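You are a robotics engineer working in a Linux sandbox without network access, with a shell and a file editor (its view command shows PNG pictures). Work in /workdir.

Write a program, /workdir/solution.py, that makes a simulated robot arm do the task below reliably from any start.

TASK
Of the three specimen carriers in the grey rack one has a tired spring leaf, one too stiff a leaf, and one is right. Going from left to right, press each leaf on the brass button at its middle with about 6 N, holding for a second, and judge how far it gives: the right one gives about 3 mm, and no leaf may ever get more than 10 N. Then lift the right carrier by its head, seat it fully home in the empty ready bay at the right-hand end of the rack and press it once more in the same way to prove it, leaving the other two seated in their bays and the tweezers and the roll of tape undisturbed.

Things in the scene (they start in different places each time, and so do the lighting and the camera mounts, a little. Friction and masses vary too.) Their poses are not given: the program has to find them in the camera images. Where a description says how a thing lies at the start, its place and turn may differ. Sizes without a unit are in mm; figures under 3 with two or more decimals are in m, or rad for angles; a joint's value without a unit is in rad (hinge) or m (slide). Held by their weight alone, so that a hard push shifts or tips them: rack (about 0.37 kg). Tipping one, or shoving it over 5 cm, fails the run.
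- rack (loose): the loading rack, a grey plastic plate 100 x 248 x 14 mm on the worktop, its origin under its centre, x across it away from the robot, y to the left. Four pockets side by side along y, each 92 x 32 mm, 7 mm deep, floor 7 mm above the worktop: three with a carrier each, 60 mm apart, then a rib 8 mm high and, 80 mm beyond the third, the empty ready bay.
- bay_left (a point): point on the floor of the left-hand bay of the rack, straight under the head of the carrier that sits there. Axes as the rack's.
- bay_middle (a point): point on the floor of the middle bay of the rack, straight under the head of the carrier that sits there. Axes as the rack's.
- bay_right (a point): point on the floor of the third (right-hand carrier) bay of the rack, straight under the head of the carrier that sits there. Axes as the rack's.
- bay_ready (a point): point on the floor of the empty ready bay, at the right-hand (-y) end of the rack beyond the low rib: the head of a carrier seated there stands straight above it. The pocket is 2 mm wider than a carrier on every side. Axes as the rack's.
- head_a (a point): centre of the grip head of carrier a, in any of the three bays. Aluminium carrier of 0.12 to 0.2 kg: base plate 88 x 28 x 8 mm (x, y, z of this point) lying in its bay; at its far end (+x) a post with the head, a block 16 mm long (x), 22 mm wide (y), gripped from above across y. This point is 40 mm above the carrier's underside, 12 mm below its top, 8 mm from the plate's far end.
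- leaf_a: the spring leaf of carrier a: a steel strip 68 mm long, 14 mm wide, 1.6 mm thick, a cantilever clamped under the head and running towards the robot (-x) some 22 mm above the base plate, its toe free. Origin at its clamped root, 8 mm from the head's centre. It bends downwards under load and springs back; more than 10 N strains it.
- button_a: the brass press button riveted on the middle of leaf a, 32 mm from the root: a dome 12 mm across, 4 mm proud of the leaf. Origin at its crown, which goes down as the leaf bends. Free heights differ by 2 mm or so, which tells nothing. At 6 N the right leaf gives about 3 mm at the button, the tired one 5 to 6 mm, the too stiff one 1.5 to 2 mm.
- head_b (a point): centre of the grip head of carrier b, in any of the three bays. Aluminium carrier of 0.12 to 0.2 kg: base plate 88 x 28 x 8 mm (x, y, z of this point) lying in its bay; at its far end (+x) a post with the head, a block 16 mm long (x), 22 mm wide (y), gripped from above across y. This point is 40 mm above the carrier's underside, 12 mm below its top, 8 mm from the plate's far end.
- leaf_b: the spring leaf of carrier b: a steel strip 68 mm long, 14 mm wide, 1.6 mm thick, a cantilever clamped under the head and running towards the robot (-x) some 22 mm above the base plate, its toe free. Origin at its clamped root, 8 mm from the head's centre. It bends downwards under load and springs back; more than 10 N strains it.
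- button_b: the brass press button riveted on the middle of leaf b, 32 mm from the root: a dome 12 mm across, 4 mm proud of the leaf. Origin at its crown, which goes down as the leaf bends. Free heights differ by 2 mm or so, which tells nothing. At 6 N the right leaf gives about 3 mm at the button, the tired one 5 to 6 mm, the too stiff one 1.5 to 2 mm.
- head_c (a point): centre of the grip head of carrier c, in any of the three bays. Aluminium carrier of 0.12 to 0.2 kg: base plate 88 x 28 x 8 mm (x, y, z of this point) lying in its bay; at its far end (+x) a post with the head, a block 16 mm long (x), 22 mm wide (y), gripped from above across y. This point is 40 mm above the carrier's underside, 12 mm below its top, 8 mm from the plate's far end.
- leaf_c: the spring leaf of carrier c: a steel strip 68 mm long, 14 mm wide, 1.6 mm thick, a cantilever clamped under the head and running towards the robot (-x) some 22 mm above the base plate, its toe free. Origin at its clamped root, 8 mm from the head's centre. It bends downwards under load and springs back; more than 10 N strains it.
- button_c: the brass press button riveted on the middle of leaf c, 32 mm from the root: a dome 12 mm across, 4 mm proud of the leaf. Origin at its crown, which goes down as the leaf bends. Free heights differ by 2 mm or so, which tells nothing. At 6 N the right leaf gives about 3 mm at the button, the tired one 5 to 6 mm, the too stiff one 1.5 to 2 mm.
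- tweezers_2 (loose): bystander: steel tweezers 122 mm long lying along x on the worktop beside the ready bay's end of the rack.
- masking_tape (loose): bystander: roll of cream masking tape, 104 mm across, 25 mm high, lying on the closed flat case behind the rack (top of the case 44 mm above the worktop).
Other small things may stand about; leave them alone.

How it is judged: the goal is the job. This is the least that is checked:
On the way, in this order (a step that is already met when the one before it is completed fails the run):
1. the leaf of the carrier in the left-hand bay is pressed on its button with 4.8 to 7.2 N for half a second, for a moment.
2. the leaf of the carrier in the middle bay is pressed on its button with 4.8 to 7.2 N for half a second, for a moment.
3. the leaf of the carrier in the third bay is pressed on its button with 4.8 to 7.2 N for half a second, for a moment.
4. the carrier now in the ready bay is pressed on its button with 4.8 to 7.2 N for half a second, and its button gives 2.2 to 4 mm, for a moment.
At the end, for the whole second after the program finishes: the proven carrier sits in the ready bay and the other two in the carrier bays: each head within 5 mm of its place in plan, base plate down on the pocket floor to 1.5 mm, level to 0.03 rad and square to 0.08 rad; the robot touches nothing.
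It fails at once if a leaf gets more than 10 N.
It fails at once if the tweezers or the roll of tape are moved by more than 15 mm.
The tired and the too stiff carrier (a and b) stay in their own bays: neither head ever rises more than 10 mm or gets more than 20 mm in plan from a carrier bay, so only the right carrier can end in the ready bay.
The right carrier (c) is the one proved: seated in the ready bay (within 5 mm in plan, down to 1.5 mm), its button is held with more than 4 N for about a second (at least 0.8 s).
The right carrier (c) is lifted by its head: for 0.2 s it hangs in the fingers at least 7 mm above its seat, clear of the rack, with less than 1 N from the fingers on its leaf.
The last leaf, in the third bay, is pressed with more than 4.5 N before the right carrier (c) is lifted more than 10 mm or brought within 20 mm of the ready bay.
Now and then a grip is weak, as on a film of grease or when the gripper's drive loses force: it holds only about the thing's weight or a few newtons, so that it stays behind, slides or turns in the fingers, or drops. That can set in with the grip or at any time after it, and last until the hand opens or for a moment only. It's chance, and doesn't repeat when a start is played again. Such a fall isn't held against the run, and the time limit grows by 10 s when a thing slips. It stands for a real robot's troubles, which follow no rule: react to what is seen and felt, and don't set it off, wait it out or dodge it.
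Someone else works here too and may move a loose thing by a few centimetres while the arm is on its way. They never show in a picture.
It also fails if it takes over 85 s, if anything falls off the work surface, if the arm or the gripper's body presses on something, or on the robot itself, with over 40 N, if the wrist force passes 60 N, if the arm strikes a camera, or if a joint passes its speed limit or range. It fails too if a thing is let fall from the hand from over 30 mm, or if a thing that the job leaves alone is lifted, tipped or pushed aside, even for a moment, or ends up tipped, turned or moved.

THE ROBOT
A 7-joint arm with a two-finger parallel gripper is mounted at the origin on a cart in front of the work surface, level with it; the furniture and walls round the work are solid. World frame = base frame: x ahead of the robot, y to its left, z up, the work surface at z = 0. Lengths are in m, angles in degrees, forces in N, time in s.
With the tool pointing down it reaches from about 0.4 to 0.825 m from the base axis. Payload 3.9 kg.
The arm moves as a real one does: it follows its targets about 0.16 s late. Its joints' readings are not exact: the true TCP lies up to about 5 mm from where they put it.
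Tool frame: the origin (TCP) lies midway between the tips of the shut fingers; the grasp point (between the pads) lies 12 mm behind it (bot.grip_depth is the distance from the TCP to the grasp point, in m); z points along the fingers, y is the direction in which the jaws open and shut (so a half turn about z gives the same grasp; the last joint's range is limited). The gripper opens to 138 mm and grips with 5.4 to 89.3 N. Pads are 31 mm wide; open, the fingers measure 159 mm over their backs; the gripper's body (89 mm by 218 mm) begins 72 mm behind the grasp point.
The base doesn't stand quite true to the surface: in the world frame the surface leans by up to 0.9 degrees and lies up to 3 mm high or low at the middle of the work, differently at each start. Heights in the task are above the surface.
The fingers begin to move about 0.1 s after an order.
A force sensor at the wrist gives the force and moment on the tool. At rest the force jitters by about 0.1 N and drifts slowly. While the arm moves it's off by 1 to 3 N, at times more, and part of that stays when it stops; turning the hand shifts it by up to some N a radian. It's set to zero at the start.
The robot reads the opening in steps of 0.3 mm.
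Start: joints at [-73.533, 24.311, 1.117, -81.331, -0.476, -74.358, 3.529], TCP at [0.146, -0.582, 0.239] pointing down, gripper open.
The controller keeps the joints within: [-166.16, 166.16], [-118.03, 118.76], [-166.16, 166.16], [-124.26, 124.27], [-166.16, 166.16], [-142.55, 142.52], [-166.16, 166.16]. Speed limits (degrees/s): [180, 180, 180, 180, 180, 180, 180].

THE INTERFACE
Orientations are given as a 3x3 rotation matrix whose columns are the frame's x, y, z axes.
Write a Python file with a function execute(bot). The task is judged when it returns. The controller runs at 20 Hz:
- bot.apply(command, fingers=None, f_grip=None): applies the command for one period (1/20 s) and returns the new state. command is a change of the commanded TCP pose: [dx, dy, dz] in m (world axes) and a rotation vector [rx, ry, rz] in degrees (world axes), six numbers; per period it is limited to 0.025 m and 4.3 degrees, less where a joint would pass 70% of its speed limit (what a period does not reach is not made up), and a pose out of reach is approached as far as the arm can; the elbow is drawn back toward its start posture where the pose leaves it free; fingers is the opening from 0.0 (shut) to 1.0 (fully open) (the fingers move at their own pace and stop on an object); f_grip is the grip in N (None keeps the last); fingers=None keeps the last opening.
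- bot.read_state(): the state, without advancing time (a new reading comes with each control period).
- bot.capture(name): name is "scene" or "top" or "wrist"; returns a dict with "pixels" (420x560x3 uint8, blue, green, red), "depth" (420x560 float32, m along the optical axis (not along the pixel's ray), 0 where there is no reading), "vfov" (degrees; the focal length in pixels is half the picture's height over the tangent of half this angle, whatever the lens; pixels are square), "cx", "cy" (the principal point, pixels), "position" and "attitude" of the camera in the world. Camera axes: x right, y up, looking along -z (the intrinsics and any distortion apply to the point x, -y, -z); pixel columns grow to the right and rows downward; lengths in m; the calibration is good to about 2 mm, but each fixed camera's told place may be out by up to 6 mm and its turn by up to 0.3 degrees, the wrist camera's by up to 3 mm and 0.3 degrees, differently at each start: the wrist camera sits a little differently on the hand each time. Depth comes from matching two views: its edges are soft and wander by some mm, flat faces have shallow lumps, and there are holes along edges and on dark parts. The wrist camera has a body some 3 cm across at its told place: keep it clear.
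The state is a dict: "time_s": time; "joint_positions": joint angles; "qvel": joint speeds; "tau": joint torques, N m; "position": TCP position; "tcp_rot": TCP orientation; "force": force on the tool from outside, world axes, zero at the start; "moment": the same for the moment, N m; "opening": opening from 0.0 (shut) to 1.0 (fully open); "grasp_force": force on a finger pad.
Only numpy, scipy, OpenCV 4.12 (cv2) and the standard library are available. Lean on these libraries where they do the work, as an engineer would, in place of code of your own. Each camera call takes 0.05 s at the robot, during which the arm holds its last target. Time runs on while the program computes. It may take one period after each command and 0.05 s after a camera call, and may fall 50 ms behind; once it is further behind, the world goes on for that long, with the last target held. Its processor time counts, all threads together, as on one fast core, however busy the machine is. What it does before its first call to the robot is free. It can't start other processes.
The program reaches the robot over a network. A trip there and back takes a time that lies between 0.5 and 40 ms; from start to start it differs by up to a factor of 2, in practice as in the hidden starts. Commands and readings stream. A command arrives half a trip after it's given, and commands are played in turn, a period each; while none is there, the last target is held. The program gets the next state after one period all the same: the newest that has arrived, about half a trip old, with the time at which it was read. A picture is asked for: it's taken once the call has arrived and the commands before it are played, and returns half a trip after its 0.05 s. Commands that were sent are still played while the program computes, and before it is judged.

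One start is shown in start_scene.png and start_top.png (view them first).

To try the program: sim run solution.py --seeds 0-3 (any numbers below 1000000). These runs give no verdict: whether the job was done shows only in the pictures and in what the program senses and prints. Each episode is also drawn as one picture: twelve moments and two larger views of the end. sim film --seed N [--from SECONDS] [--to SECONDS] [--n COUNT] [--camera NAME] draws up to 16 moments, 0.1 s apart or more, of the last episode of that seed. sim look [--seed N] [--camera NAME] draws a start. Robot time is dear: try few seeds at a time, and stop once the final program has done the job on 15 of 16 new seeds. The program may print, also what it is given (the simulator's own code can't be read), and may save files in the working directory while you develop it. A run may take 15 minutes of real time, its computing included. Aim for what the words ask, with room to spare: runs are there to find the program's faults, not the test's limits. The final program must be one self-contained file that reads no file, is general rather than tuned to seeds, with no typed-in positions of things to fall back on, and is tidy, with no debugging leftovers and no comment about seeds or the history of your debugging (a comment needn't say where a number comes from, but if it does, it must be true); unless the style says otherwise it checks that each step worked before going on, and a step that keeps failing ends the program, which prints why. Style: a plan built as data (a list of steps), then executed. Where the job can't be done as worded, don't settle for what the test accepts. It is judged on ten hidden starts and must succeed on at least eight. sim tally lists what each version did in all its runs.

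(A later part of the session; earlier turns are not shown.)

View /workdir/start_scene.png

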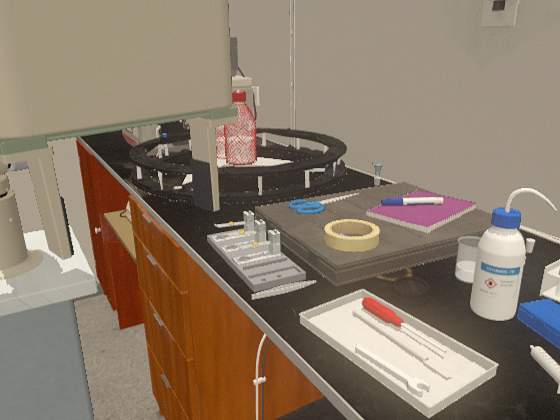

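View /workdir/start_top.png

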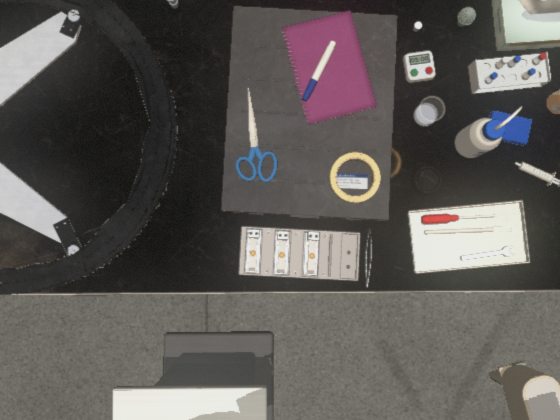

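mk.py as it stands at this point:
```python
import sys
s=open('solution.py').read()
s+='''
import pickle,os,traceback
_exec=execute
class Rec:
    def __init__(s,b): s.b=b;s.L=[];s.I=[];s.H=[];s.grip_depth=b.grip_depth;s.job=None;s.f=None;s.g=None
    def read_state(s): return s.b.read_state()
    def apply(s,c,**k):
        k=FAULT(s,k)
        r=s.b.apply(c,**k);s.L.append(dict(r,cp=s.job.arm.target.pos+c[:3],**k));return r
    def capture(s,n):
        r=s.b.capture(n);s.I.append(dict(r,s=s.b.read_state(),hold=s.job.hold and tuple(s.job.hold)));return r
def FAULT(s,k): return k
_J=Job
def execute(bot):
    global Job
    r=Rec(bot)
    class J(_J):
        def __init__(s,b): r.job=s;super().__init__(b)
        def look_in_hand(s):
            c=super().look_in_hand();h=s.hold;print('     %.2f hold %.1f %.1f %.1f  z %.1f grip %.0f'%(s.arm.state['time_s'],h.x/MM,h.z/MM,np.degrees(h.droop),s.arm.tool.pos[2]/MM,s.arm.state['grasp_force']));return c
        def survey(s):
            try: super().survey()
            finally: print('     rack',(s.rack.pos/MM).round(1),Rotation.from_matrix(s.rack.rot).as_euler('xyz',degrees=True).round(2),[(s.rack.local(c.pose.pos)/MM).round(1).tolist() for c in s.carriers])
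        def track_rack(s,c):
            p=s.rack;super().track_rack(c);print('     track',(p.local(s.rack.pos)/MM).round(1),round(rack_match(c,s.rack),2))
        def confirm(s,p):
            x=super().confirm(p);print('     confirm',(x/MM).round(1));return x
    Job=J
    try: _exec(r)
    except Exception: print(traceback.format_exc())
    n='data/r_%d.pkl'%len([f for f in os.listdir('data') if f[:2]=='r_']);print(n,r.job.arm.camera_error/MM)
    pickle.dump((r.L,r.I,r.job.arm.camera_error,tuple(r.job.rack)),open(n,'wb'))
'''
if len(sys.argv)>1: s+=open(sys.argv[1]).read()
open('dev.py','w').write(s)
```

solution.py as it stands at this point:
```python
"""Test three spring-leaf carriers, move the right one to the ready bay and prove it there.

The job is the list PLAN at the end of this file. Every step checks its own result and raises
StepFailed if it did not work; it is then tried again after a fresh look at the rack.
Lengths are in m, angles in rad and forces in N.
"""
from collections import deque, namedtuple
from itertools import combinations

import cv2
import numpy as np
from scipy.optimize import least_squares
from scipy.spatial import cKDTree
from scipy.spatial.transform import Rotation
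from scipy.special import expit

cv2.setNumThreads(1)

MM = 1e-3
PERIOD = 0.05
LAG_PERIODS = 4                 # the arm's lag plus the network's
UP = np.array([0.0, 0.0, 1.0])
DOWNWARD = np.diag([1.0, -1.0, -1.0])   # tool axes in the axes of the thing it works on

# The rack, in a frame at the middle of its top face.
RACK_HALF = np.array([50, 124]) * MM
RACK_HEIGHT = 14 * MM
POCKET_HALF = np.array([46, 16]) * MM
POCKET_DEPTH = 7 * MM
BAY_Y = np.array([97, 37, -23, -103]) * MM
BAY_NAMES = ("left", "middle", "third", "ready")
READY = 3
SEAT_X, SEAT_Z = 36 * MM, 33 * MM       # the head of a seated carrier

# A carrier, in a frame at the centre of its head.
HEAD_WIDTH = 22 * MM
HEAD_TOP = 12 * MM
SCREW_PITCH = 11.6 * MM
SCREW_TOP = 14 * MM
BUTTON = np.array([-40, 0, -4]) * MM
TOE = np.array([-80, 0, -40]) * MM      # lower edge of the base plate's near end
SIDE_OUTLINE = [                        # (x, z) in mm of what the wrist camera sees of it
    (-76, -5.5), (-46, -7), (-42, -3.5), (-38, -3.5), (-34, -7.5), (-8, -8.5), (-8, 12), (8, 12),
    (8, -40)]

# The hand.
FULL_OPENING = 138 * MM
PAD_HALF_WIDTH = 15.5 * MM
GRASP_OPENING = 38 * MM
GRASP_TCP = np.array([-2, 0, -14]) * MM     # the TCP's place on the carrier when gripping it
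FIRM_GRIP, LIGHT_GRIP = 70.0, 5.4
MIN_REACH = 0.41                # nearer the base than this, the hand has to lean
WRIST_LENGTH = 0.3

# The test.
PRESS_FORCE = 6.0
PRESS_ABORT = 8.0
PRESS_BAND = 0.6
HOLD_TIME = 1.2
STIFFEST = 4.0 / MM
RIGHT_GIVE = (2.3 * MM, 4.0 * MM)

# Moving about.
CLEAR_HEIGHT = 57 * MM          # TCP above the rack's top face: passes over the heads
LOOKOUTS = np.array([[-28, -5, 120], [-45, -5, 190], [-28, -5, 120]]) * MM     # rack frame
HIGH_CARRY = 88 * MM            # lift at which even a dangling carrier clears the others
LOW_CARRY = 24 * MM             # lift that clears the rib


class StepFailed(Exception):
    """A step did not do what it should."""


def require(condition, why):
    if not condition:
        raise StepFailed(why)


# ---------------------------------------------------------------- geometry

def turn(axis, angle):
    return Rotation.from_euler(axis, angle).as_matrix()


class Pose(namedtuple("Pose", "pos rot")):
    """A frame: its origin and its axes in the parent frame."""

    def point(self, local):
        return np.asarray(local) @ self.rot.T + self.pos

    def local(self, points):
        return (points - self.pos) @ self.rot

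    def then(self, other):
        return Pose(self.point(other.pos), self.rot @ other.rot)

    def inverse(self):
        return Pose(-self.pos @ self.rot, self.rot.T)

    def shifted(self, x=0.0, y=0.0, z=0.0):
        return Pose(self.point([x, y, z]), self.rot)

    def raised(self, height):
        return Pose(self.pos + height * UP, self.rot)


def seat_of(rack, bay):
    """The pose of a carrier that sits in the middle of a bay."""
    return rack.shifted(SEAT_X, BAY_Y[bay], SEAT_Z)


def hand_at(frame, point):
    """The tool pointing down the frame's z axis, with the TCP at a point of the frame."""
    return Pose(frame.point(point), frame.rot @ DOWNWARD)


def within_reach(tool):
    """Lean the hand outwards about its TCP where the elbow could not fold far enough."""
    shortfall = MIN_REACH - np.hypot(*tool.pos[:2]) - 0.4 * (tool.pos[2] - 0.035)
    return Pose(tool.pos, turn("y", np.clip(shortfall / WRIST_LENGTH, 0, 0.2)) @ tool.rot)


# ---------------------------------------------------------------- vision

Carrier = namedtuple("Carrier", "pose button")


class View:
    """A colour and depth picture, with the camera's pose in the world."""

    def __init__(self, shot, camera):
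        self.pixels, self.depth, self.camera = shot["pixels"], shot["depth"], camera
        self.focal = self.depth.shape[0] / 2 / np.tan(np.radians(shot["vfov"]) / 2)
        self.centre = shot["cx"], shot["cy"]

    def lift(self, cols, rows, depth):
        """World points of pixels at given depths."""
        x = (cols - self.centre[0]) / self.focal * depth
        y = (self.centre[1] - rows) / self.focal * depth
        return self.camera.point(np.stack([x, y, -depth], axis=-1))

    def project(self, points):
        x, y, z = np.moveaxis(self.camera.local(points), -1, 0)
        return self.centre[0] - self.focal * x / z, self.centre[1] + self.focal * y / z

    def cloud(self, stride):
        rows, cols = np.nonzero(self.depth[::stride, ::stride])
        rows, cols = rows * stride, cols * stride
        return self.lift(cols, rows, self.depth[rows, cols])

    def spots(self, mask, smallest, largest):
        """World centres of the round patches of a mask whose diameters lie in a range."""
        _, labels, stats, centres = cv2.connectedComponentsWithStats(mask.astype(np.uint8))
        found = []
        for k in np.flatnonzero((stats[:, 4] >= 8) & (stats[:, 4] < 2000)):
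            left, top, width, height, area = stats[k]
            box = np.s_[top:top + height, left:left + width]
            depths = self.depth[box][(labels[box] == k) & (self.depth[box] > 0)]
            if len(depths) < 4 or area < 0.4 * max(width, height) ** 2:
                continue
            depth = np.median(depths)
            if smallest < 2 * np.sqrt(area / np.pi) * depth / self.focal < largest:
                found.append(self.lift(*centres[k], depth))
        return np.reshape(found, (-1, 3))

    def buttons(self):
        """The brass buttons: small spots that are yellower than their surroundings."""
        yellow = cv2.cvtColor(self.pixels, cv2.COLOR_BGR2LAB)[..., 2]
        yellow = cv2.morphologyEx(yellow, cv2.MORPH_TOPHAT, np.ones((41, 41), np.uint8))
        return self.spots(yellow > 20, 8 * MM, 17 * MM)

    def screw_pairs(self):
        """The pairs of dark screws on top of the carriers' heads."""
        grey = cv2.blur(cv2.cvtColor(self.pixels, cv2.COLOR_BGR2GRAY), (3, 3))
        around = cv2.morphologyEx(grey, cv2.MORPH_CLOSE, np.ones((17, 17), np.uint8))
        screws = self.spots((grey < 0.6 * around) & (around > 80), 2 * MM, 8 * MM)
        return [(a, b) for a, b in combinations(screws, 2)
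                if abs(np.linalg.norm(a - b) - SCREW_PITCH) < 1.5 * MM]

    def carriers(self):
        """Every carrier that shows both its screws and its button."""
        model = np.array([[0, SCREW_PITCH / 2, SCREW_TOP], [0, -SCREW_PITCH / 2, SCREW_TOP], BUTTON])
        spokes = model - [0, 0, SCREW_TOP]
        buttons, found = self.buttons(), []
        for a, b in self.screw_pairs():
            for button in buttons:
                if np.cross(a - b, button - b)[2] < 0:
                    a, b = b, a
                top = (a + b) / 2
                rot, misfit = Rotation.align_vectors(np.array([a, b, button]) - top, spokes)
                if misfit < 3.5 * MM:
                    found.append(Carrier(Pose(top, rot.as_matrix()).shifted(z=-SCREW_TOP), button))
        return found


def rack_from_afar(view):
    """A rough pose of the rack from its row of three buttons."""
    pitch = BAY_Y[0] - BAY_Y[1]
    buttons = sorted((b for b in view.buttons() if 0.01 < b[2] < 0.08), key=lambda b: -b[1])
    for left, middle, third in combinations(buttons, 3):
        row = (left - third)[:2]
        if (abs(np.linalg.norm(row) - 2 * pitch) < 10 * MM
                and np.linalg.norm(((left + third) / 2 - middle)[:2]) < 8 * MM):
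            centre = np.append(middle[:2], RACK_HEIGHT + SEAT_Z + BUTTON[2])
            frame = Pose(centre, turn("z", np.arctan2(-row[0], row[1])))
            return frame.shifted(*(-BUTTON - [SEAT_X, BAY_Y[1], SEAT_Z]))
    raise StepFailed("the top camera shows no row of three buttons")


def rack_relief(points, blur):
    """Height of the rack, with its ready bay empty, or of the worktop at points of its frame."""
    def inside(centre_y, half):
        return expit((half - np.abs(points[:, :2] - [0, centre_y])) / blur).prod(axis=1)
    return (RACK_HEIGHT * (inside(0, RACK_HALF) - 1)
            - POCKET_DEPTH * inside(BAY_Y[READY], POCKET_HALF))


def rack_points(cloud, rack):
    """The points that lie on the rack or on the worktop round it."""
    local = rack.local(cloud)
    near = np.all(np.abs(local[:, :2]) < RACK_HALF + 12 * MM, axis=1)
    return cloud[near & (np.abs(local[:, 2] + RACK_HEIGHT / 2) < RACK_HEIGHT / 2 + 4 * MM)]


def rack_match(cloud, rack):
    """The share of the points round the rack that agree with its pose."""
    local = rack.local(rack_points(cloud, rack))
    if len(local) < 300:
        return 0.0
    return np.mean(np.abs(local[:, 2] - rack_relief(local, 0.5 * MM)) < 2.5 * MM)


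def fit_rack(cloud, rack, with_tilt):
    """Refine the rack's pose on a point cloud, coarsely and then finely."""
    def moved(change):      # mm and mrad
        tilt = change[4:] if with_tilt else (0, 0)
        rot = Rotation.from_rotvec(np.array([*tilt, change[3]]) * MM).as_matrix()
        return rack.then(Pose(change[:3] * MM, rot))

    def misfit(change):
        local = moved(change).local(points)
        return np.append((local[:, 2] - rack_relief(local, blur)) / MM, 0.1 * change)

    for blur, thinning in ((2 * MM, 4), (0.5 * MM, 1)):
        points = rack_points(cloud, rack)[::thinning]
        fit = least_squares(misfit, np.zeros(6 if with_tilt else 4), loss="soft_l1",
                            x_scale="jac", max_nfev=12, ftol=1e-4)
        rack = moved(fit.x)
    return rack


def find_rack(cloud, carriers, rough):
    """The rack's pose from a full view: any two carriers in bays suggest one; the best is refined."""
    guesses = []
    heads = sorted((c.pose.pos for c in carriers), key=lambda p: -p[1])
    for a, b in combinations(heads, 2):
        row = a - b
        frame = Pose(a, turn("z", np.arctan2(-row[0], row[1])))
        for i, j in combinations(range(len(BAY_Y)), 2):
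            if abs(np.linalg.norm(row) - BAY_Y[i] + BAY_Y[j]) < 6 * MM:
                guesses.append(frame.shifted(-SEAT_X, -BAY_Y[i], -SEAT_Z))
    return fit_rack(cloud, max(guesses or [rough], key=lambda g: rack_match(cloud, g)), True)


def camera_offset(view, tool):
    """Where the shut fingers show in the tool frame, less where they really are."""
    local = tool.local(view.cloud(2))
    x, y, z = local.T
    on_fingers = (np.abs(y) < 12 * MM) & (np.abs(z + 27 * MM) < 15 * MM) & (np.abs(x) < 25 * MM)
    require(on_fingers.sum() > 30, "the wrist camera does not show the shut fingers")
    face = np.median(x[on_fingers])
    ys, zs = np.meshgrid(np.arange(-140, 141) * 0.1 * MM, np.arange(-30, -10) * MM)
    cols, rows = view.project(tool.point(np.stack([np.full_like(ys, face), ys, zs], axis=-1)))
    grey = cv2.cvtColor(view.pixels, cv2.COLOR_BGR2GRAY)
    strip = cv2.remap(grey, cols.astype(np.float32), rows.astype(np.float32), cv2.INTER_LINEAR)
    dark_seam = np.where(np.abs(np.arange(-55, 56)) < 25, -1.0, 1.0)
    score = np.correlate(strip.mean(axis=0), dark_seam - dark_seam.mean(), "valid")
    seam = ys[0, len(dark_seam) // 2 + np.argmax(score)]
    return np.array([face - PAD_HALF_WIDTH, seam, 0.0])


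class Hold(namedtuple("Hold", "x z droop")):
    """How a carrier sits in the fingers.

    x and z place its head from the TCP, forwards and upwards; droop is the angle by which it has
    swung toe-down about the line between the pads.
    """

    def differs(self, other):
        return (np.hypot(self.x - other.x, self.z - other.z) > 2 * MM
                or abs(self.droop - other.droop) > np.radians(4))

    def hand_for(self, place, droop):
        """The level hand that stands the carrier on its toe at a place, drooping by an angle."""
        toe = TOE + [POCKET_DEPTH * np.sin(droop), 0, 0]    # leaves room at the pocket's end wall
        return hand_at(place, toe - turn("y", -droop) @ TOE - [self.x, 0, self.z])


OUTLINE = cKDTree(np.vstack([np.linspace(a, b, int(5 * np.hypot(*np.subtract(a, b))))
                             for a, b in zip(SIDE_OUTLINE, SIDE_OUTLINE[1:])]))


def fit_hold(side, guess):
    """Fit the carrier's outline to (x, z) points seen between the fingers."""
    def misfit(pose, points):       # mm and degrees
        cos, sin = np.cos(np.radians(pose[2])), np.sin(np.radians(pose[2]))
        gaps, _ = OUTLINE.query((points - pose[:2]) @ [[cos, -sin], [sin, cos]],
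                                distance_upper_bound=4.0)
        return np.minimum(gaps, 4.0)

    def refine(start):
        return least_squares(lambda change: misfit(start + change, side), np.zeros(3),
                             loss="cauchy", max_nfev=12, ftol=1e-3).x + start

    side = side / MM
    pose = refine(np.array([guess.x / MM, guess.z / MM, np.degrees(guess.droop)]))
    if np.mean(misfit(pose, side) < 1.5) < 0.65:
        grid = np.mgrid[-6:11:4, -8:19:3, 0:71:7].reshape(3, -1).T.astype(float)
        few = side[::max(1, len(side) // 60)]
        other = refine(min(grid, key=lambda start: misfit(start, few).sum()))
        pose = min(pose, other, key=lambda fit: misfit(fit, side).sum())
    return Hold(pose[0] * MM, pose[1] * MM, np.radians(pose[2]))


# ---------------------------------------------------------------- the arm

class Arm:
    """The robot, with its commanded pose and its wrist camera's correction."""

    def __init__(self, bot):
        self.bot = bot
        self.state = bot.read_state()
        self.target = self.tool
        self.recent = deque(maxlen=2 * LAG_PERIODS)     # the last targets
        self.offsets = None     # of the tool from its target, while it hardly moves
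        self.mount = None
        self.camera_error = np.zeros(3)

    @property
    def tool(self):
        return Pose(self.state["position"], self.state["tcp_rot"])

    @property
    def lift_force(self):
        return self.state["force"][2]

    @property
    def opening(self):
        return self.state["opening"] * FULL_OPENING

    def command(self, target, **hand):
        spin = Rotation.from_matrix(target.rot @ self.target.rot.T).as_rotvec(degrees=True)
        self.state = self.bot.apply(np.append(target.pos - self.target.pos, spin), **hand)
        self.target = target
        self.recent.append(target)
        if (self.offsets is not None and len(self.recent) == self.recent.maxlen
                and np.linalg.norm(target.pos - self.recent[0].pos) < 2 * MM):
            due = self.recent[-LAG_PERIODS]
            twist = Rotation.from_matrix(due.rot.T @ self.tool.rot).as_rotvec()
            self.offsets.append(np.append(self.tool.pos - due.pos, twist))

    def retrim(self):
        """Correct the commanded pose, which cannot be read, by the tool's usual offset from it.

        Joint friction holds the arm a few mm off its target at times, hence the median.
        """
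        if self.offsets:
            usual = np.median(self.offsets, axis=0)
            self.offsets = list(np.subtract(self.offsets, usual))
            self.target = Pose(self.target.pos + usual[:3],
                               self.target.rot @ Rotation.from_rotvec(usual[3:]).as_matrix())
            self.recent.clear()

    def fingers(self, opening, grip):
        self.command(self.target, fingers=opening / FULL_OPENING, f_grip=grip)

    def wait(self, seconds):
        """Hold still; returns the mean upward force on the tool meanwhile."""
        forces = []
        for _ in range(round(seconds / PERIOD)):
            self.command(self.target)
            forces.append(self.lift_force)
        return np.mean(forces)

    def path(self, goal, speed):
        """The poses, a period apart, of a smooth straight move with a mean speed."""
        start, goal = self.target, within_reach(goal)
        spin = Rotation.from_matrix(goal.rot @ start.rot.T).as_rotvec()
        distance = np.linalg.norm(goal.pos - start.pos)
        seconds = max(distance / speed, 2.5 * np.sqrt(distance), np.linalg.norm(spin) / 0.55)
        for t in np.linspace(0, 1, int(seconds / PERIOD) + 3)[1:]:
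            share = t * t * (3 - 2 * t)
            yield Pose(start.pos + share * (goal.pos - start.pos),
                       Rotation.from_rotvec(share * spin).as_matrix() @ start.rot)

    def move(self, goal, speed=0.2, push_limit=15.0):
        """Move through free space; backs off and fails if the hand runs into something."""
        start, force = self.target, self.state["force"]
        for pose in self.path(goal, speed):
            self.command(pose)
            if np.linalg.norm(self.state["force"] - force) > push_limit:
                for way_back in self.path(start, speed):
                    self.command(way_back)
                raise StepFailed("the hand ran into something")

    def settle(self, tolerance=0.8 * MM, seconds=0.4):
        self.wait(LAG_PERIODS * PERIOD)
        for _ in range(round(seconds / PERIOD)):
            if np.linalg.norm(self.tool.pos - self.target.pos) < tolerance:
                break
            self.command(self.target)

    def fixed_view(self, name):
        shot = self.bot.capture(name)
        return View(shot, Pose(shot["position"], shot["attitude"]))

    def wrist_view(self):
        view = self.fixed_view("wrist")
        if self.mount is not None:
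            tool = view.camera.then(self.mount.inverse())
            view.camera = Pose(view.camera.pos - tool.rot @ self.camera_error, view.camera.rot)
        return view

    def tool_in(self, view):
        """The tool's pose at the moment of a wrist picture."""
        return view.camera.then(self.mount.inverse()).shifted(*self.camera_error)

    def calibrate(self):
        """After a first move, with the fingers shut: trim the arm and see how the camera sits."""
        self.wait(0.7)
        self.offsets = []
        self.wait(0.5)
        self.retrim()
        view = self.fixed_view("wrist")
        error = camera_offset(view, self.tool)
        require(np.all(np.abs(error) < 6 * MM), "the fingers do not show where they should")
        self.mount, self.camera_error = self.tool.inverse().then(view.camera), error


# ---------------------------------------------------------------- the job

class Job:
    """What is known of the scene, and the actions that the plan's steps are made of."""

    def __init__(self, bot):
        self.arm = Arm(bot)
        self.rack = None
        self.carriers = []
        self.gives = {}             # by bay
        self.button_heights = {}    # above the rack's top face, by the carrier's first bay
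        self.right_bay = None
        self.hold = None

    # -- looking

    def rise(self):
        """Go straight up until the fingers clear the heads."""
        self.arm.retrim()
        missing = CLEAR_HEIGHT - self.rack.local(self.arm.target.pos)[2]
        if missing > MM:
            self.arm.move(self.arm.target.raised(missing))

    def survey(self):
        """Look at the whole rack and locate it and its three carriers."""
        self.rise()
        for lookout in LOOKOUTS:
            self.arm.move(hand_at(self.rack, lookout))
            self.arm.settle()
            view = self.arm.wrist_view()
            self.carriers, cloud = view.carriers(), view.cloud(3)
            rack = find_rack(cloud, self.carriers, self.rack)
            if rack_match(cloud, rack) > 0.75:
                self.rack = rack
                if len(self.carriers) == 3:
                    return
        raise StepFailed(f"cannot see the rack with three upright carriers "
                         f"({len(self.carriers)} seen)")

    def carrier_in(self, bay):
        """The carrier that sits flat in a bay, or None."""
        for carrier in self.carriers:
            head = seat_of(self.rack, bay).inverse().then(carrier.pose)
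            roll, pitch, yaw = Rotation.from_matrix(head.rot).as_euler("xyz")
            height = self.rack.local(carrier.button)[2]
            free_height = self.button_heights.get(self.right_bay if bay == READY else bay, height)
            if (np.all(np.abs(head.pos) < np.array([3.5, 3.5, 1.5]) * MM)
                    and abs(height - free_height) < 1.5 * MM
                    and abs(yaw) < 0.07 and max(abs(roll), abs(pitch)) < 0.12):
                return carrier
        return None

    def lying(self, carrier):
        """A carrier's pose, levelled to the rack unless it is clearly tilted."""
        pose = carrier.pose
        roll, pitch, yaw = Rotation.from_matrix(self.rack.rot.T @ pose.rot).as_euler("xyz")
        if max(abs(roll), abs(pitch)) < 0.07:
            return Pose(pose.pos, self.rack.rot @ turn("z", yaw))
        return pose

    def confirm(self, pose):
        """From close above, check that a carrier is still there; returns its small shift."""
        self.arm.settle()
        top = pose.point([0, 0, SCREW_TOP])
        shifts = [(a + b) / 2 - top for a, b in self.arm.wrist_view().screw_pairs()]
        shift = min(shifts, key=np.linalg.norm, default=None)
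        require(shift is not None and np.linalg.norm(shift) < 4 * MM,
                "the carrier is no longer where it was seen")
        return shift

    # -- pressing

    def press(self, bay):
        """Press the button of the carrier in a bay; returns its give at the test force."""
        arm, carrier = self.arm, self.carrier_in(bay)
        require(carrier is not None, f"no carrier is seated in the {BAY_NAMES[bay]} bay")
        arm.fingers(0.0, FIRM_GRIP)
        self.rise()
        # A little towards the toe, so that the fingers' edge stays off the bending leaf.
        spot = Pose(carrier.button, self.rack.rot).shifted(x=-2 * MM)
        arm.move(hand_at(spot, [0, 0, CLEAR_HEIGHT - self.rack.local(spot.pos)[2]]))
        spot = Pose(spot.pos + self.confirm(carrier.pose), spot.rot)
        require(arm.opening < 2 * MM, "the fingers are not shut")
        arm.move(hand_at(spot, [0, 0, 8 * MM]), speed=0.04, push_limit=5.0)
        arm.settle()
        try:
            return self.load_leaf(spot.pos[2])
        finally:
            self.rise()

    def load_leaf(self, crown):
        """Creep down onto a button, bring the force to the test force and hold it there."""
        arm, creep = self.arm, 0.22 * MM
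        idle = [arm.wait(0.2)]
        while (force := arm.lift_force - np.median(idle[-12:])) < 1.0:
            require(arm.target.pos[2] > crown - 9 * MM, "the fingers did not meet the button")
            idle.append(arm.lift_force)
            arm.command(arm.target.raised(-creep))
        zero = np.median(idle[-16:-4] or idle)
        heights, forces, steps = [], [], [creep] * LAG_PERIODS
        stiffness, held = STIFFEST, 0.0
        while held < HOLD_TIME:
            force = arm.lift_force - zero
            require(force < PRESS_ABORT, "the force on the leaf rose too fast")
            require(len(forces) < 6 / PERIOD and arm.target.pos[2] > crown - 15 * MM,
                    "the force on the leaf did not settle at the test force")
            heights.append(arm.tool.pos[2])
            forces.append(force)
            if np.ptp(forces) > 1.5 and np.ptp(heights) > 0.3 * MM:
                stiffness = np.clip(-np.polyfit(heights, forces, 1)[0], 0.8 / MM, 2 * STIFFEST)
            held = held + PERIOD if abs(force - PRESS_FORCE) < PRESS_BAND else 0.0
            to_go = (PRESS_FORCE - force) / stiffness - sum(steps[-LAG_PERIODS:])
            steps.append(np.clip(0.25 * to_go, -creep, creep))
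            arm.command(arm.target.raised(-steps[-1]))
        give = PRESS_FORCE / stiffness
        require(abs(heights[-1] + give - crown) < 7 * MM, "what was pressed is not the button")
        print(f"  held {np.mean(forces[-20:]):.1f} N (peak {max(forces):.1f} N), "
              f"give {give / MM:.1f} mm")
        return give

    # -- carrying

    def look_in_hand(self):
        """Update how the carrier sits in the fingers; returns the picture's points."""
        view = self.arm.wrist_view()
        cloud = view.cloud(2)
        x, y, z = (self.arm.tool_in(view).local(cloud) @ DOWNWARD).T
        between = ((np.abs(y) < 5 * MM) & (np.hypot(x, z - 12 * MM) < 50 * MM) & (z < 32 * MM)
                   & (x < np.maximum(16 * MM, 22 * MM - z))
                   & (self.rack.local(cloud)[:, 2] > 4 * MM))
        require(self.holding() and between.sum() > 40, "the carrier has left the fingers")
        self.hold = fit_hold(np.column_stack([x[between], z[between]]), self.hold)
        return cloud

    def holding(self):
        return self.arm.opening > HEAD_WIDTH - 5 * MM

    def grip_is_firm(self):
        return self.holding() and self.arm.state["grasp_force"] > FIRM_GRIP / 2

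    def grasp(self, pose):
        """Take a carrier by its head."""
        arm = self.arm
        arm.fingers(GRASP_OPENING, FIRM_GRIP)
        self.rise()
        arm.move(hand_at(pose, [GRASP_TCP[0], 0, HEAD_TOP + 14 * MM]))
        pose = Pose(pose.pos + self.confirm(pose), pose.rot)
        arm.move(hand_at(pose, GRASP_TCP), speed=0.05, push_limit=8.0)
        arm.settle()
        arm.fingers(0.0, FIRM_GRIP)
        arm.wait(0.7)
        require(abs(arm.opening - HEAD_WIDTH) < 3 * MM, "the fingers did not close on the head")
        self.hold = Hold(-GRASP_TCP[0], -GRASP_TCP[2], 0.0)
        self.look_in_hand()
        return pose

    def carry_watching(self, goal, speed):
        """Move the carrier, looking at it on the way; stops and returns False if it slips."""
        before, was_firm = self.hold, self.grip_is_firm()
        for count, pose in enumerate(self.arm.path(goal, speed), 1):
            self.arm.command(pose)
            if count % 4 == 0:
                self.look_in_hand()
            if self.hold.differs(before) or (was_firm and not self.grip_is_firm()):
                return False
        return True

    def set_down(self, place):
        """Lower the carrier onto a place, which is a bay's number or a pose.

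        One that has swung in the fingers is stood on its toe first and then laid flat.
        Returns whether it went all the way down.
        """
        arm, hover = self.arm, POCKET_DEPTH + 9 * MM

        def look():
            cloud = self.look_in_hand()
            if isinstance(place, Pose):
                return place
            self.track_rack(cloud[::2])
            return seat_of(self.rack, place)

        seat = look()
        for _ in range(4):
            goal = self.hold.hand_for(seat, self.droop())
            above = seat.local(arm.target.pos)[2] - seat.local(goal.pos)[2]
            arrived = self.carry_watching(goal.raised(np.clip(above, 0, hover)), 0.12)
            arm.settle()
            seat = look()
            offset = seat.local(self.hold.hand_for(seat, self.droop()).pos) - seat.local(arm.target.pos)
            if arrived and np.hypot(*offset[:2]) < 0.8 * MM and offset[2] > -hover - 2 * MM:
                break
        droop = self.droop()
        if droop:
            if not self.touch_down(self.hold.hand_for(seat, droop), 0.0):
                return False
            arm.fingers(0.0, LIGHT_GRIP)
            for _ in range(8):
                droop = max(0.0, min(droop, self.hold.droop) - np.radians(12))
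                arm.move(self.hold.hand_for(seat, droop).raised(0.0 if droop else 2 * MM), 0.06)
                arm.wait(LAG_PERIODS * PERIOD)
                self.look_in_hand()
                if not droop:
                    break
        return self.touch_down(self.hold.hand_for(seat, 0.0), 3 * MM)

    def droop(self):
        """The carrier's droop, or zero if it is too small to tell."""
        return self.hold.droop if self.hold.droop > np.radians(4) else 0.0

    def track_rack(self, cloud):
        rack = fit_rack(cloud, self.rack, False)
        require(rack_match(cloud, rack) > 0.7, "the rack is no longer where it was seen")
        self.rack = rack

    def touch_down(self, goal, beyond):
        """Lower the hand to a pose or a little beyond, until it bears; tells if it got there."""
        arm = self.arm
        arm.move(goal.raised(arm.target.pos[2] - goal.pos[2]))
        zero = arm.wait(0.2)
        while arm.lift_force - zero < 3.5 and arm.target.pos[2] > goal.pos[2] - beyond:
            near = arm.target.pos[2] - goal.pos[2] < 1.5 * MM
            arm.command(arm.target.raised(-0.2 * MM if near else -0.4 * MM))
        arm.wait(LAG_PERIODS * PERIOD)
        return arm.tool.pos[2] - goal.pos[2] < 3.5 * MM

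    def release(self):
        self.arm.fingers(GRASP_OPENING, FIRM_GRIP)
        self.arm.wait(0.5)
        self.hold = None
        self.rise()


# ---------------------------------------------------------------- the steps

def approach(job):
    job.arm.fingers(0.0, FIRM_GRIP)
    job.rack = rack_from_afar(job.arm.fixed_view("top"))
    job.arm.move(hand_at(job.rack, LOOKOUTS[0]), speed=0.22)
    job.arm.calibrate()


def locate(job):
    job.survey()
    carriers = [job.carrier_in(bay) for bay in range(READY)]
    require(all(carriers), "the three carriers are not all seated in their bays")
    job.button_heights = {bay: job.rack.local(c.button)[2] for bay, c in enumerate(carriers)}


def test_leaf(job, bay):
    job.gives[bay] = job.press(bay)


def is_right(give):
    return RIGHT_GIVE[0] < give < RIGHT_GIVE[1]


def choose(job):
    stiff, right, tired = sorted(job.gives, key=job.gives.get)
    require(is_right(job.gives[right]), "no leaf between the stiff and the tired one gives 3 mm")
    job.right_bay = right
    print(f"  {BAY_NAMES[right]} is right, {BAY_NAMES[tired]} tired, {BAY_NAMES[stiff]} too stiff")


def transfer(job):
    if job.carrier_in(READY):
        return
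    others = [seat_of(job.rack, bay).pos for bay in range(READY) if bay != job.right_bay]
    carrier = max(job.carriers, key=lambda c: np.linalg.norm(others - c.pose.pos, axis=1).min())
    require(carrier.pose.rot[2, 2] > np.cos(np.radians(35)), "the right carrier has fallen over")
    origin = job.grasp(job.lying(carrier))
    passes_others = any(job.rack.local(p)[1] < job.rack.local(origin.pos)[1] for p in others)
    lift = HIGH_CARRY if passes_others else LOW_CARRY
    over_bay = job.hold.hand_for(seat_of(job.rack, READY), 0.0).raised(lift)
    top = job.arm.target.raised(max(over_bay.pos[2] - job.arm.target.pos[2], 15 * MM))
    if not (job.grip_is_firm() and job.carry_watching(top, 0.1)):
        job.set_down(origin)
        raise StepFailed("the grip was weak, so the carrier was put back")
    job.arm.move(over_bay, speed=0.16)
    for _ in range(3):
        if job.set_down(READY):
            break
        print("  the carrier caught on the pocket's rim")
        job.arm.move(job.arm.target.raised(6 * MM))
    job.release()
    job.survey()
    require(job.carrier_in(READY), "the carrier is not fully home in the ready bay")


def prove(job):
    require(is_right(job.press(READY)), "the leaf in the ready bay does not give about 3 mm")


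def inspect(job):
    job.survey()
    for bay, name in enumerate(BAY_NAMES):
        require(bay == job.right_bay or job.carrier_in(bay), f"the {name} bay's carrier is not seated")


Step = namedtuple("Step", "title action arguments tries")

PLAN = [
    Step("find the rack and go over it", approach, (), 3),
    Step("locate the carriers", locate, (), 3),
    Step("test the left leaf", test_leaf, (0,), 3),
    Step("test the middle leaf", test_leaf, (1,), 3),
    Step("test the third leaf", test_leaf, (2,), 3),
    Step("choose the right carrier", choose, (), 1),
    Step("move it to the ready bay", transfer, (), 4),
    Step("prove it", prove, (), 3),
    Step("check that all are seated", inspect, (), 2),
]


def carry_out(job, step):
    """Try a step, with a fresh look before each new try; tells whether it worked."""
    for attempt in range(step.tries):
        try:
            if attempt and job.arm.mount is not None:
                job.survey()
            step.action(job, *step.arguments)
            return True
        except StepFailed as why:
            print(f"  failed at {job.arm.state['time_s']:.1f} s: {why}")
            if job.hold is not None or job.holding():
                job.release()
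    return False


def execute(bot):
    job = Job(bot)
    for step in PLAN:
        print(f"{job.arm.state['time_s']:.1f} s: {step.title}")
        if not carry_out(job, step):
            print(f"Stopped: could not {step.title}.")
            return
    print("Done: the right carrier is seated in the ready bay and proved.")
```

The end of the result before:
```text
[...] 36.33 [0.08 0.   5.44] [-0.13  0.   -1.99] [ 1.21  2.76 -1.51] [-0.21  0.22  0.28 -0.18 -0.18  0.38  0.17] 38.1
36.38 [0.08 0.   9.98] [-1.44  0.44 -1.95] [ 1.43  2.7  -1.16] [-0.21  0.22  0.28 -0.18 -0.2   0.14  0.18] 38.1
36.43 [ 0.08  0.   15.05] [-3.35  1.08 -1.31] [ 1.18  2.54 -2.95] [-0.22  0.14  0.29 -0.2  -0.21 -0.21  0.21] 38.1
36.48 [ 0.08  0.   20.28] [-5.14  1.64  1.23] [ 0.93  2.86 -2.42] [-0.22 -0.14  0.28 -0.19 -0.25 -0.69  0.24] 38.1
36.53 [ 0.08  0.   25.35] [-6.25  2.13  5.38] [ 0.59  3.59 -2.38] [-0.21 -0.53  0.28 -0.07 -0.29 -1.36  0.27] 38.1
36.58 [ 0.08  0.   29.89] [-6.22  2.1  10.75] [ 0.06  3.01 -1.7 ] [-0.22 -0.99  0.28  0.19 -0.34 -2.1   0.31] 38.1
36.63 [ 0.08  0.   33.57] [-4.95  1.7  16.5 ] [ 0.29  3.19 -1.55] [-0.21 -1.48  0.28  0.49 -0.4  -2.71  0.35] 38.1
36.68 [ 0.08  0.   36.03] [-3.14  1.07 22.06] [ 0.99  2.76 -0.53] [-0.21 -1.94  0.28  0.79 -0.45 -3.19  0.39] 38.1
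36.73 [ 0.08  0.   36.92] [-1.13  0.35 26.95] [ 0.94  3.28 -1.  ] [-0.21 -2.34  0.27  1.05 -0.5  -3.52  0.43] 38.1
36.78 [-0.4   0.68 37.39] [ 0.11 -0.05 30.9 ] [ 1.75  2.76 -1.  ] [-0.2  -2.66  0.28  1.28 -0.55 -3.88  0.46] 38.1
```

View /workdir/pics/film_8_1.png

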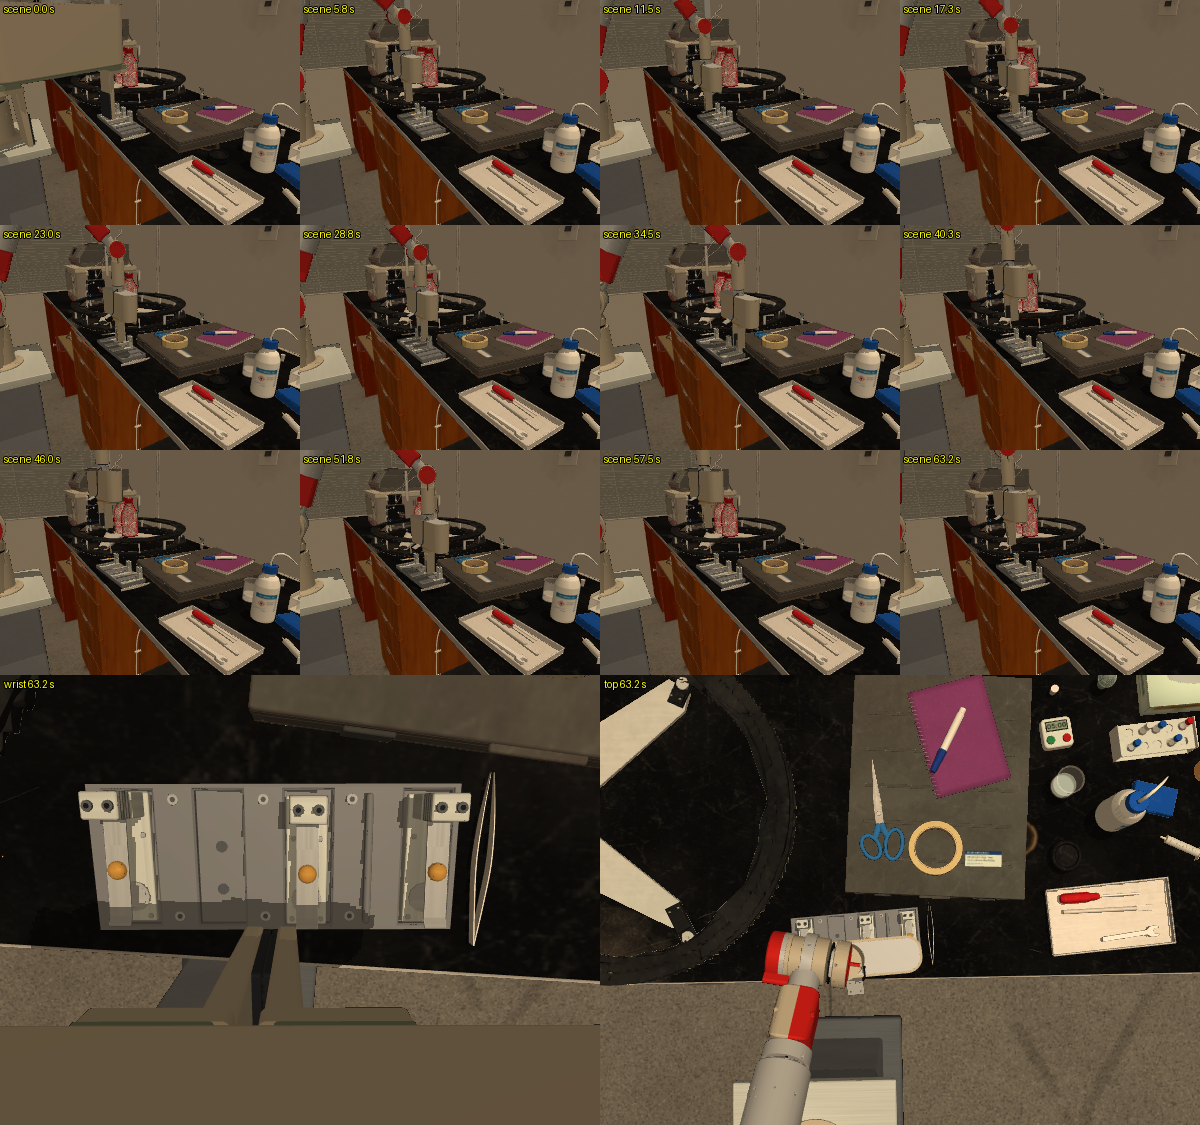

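```bash
cd /workdir; cat > ed.py <<'E'
s=open('solution.py').read()
def rep(a,b):
    global s
    assert s.count(a)==1,(s.count(a),a)
    s=s.replace(a,b)
def between(a,b,new):
    global s
    i=s.index(a);j=s.index(b,i);s=s[:i]+new+s[j:]
def save(): open('solution.py','w').write(s)
E
python3 - <<'E'
from ed import *
between("def rack_relief","def rack_points",'''def rack_relief(points, blur, empty):
    """Height of the rack, with some bays empty, or of the worktop at points of its frame."""
    def inside(centre_y, half):
        return expit((half - np.abs(points[:, :2] - [0, centre_y])) / blur).prod(axis=1)
    return (RACK_HEIGHT * (inside(0, RACK_HALF) - 1)
            - POCKET_DEPTH * sum(inside(BAY_Y[bay], POCKET_HALF) for bay in empty))


''')
rep("def rack_match(cloud, rack):","def rack_match(cloud, rack, empty):")
rep("rack_relief(local, 0.5 * MM))","rack_relief(local, 0.5 * MM, empty))")
rep("def fit_rack(cloud, rack, with_tilt):","def fit_rack(cloud, rack, empty, with_tilt):")
rep("rack_relief(local, blur))","rack_relief(local, blur, empty))")
between("def find_rack","def camera_offset",'''def find_rack(cloud, carriers, rough):
    """The rack's pose from a full view, or None. Any two carriers in bays suggest a pose."""
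    heads = sorted((c.pose.pos for c in carriers), key=lambda p: -p[1])

    def empty(rack):
        return [bay for bay in range(len(BAY_Y))
                if all(np.linalg.norm(head - seat_of(rack, bay).pos) > 12 * MM for head in heads)]

    guesses = [rough]
    for a, b in combinations(heads, 2):
        row = a - b
        frame = Pose(a, turn("z", np.arctan2(-row[0], row[1])))
        for i, j in combinations(range(len(BAY_Y)), 2):
            if abs(np.linalg.norm(row) - BAY_Y[i] + BAY_Y[j]) < 6 * MM:
                guesses.append(frame.shifted(-SEAT_X, -BAY_Y[i], -SEAT_Z))
    rack = max(guesses, key=lambda guess: rack_match(cloud, guess, empty(guess)))
    rack = fit_rack(cloud, rack, empty(rack), with_tilt=True)
    return rack if rack_match(cloud, rack, empty(rack)) > GOOD_MATCH else None


''')
rep('''            rack = find_rack(cloud, self.carriers, self.rack)
            if rack_match(cloud, rack) > 0.75:
                self.rack = rack
                if len(self.carriers) == 3:
                    return
''','''            rack = find_rack(cloud, self.carriers, self.rack)
            self.rack = rack or self.rack
            if rack and len(self.carriers) == 3:
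                return
''')
rep('''        rack = fit_rack(cloud, self.rack, False)
        require(rack_match(cloud, rack) > 0.7, "the rack is no longer where it was seen")
''','''        empty = self.right_bay, READY
        rack = fit_rack(cloud, self.rack, empty, with_tilt=False)
        require(rack_match(cloud, rack, empty) > GOOD_MATCH,
                "the rack is no longer where it was seen")
''')
rep('''
# A carrier, in''','''GOOD_MATCH = 0.7                # share of the points seen that must fit the rack's shape

# A carrier, in''')
rep('''        arm.move(hand_at(pose, GRASP_TCP), speed=0.05, push_limit=8.0)
        arm.settle()
        arm.fingers(0.0, FIRM_GRIP)
        arm.wait(0.7)
''','''        # The hand swings sideways when its joints reverse. Coming up to the grip from a little
        # below it gets that over with before the carrier is held between the pocket's walls.
        arm.move(hand_at(pose, GRASP_TCP).raised(-7 * MM), speed=0.05, push_limit=8.0)
        arm.wait(LAG_PERIODS * PERIOD)
        arm.move(hand_at(pose, GRASP_TCP))
        arm.settle(seconds=1.5)
        arm.fingers(0.0, FIRM_GRIP)
        arm.wait(0.35)
''')
rep("[-2, 0, -14]","[-2, 0, -13]")
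rep('''        finally:
            self.rise()''','''        finally:
            arm.move(arm.target.raised(7 * MM), speed=0.01)
            self.rise()''')
rep('''    job.arm.move(over_bay, speed=0.16)
''','''    if passes_others:
        job.arm.move(over_bay, speed=0.16)
    elif not job.carry_watching(over_bay, 0.09):
        job.arm.move(job.arm.target.raised(HIGH_CARRY - LOW_CARRY), speed=0.1)
        job.arm.move(over_bay.raised(HIGH_CARRY - LOW_CARRY), speed=0.16)
''')
save()
E
sed -i 's/round(rack_match(c,s.rack),2)/round(rack_match(c,s.rack,(s.right_bay,3)),2)/' mk.py
python3 mk.py; sim run dev.py --seeds 1-4 | grep -v confirm
```

```text
seed 1: ran (77.78 s, 0.44 s of it while the program computed)
  peaks (forces smoothed over 0.04 s; joint_speed as a share of its limit): {'wrist_N': 6.24, 'joint_speed': 0.17}
  printed:
    0.0 s: find the rack and go over it
    4.0 s: locate the carriers
         rack [429.9 -89.1  13.3] [0.21 1.25 2.3 ] [[35.0, 97.1, 32.9], [35.4, 36.8, 32.8], [35.6, -21.5, 33.1]]
    4.6 s: test the left leaf
      held 5.9 N (peak 6.2 N), give 5.8 mm
    13.3 s: test the middle leaf
      held 6.1 N (peak 6.3 N), give 3.2 mm
    21.0 s: test the third leaf
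      failed at 32.5 s: the force on the leaf did not settle at the test force
         rack [430.  -89.4  13.4] [0.09 1.27 2.46] [[35.8, 98.2, 32.6], [35.6, -21.5, 33.0], [33.3, 37.7, 32.9]]
      failed at 45.4 s: the force on the leaf did not settle at the test force
         rack [430.  -89.5  13.3] [0.1  1.36 2.43] [[35.8, 97.1, 33.0], [35.2, -20.7, 33.1], [33.3, 37.8, 33.2]]
      held 6.4 N (peak 6.6 N), give 2.0 mm
    54.7 s: choose the right carrier
      middle is right, left tired, third too stiff
    54.7 s: move it to the ready bay
         58.43 hold 2.2 13.6 -0.5  z 32.7 grip 70
         58.68 hold 2.0 13.6 -0.1  z 34.3 grip 70
         58.93 hold 2.2 13.5 -0.5  z 48.8 grip 70
         59.19 hold 2.0 13.5 -1.0  z 73.8 grip 70
         59.44 hold 2.0 13.6 -0.4  z 99.4 grip 70
         60.64 hold 2.1 13.5 -0.8  z 122.5 grip 70
         track [0.5 1.2 0.1] 0.9
         60.89 hold 1.9 13.5 -0.8  z 118.8 grip 70
         61.14 hold 2.1 13.5 -0.5  z 101.8 grip 70
         61.39 hold 2.2 13.5 -0.7  z 73.0 grip 70
         61.85 hold 2.0 13.5 -0.7  z 48.4 grip 70
         track [ 0.  -0.3  0.2] 0.85
         rack [429.9 -88.8  13.3] [0.06 1.34 2.53] [[36.0, 96.4, 33.0], [35.6, -103.6, 32.9], [33.7, -20.5, 32.9]]
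    67.1 s: prove it
      held 6.3 N (peak 6.5 N), give 3.3 mm
    75.2 s: check that all are seated
         rack [430.  -88.6  13.3] [0.04 1.38 2.51] [[35.8, 96.7, 33.1], [33.6, -21.3, 32.9], [33.4, -103.2, 33.2]]
    Done: the right carrier is seated in the ready bay and proved.
    data/r_6.pkl [-2.86995171 -1.8         0.        ]
seed 2: ran (51.33 s, 0.31 s of it while the program computed)
  peaks (forces smoothed over 0.04 s; joint_speed as a share of its limit): {'wrist_N': 6.11, 'joint_speed': 0.15}
  printed:
    0.0 s: find the rack and go over it
    3.8 s: locate the carriers
         rack [ 427.9 -190.5   10.7] [ 0.63  0.36 -3.63] [[35.8, 96.7, 32.9], [35.2, 37.4, 33.0], [35.8, -22.6, 33.0]]
    4.4 s: test the left leaf
      held 6.0 N (peak 6.4 N), give 3.3 mm
    12.2 s: test the middle leaf
      held 6.0 N (peak 6.1 N), give 5.7 mm
    20.2 s: test the third leaf
      held 6.3 N (peak 6.5 N), give 2.1 mm
    27.7 s: choose the right carrier
      left is right, middle tired, third too stiff
    27.7 s: move it to the ready bay
         31.73 hold 1.8 13.5 -0.3  z 31.7 grip 70
         31.98 hold 1.8 13.4 -0.3  z 33.0 grip 70
         32.23 hold 1.9 13.5 -0.2  z 47.4 grip 70
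         32.48 hold 1.9 13.5 -0.3  z 71.7 grip 70
         32.73 hold 1.8 13.4 -0.1  z 96.9 grip 70
         34.28 hold 1.9 13.3 -0.4  z 119.2 grip 70
         track [ 0.9  0.5 -0. ] 0.87
         34.53 hold 1.9 13.3 -0.1  z 115.5 grip 70
         34.78 hold 2.1 13.4 -0.6  z 98.9 grip 70
         35.04 hold 1.8 13.4 -0.2  z 70.0 grip 70
         35.49 hold 2.1 13.4 -0.3  z 45.5 grip 70
         track [-0. -0. -0.] 0.83
         rack [ 428.2 -190.1   10.7] [ 0.51  0.42 -3.56] [[34.9, -103.7, 33.0], [33.3, 37.4, 32.9], [33.6, -21.6, 32.9]]
    40.8 s: prove it
      held 6.2 N (peak 6.4 N), give 3.3 mm
    48.6 s: check that all are seated
         rack [ 428.1 -190.3   10.7] [ 0.5   0.46 -3.56] [[33.5, 37.7, 32.8], [33.6, -21.9, 33.0], [33.0, -103.0, 33.0]]
    Done: the right carrier is seated in the ready bay and proved.
    data/r_5.pkl [-3.8356648  0.7        0.       ]
seed 3: ran (54.24 s, 0.36 s of it while the program computed)
  peaks (forces smoothed over 0.04 s; joint_speed as a share of its limit): {'wrist_N': 6.73, 'joint_speed': 0.14}
  printed:
    0.0 s: find the rack and go over it
    3.9 s: locate the carriers
         rack [ 420.9 -259.8   10.3] [ 0.54 -0.33 -0.12] [[34.8, 96.0, 32.6], [36.3, 36.3, 32.6], [35.5, -22.3, 32.9]]
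    4.8 s: test the left leaf
      held 6.0 N (peak 6.2 N), give 3.4 mm
    13.2 s: test the middle leaf
      held 5.8 N (peak 6.0 N), give 2.1 mm
    21.3 s: test the third leaf
      held 5.9 N (peak 6.1 N), give 5.8 mm
    30.1 s: choose the right carrier
      left is right, third tired, middle too stiff
    30.1 s: move it to the ready bay
         34.02 hold 2.2 13.6 -0.7  z 30.5 grip 70
         34.27 hold 2.0 13.6 -0.2  z 31.9 grip 70
         34.52 hold 2.3 13.6 -0.4  z 46.5 grip 70
         34.77 hold 2.2 13.6 -0.6  z 71.1 grip 70
         35.02 hold 2.2 13.7 -0.5  z 96.6 grip 70
         36.58 hold 2.2 13.5 -0.5  z 117.9 grip 70
         track [0.2 0.1 0.4] 0.88
         36.83 hold 2.2 13.5 -1.0  z 115.1 grip 70
         37.08 hold 2.1 13.5 -0.9  z 99.1 grip 70
         37.33 hold 2.1 13.4 -0.4  z 70.3 grip 70
         37.78 hold 2.2 13.5 -0.7  z 45.8 grip 70
         track [ 0.4  0.2 -0.3] 0.84
         rack [ 420.4 -259.7   10.3] [ 0.46 -0.2  -0.33] [[35.4, -102.3, 32.8], [33.9, 37.1, 32.8], [33.6, -20.4, 33.0]]
    43.1 s: prove it
      held 5.9 N (peak 6.0 N), give 3.3 mm
    51.6 s: check that all are seated
         rack [ 420.3 -259.7   10.4] [ 0.47 -0.22 -0.44] [[33.9, 37.0, 32.7], [33.6, -20.8, 32.8], [33.4, -100.0, 32.8]]
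    Done: the right carrier is seated in the ready bay and proved.
    data/r_4.pkl [-1.20812035  0.3         0.        ]
seed 4: ran (76.27 s, 0.43 s of it while the program computed)
  peaks (forces smoothed over 0.04 s; joint_speed as a share of its limit): {'wrist_N': 5.87, 'joint_speed': 0.17}
  printed:
    0.0 s: find the rack and go over it
    3.8 s: locate the carriers
         rack [ 435.3 -147.8   14.9] [-0.03  1.03 -3.67] [[35.1, 96.1, 32.4], [35.7, 37.0, 32.7], [35.6, -21.9, 32.7]]
    4.3 s: test the left leaf
      held 6.0 N (peak 6.2 N), give 5.6 mm
    12.6 s: test the middle leaf
      held 6.2 N (peak 6.3 N), give 3.2 mm
    20.1 s: test the third leaf
      failed at 31.6 s: the force on the leaf did not settle at the test force
         rack [ 435.2 -148.    15.1] [-0.09  1.09 -3.48] [[36.3, 96.0, 32.7], [33.4, 37.7, 32.7], [33.9, -21.9, 33.0]]
      failed at 44.5 s: the force on the leaf did not settle at the test force
         rack [ 435.  -148.    15.1] [-0.1   1.11 -3.47] [[36.5, 96.1, 32.6], [33.5, 37.4, 32.7], [33.9, -21.6, 32.9]]
      held 6.4 N (peak 6.6 N), give 2.2 mm
    53.0 s: choose the right carrier
      middle is right, left tired, third too stiff
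    53.0 s: move it to the ready bay
         56.68 hold 1.9 13.3 -0.1  z 33.9 grip 70
         56.93 hold 1.8 13.3 0.1  z 35.5 grip 70
         57.18 hold 1.8 13.2 -0.6  z 50.1 grip 70
         57.43 hold 1.8 13.3 -0.8  z 75.4 grip 70
         57.68 hold 1.8 13.2 -0.3  z 101.6 grip 70
         58.88 hold 1.9 13.1 -0.4  z 125.3 grip 70
         track [0.3 0.4 0.1] 0.91
         59.14 hold 2.0 13.2 -0.6  z 121.4 grip 70
         59.39 hold 1.8 13.2 -0.3  z 104.5 grip 70
         59.64 hold 2.1 13.2 -0.5  z 75.6 grip 70
         60.09 hold 2.0 13.2 -0.8  z 51.0 grip 70
         track [ 0.  -0.2 -0.3] 0.87
         rack [ 434.7 -147.9   15.1] [-0.09  1.11 -3.51] [[36.4, 96.0, 32.7], [35.2, -102.1, 32.6], [33.7, -21.0, 33.1]]
    65.5 s: prove it
      held 6.4 N (peak 6.6 N), give 3.3 mm
    73.6 s: check that all are seated
         rack [ 434.7 -148.    15.1] [-0.09  1.09 -3.62] [[36.4, 96.4, 32.8], [33.8, -21.2, 32.9], [33.6, -100.9, 32.7]]
    Done: the right carrier is seated in the ready bay and proved.
    data/r_7.pkl [-0.65001404  0.2         0.        ]
seed 1 drawn, picture: /workdir/pics/film_12_1.png
seed 2 drawn, picture: /workdir/pics/film_12_2.png
seed 3 drawn, picture: /workdir/pics/film_12_3.png
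seed 4 drawn, picture: /workdir/pics/film_12_4.png
4 run
```

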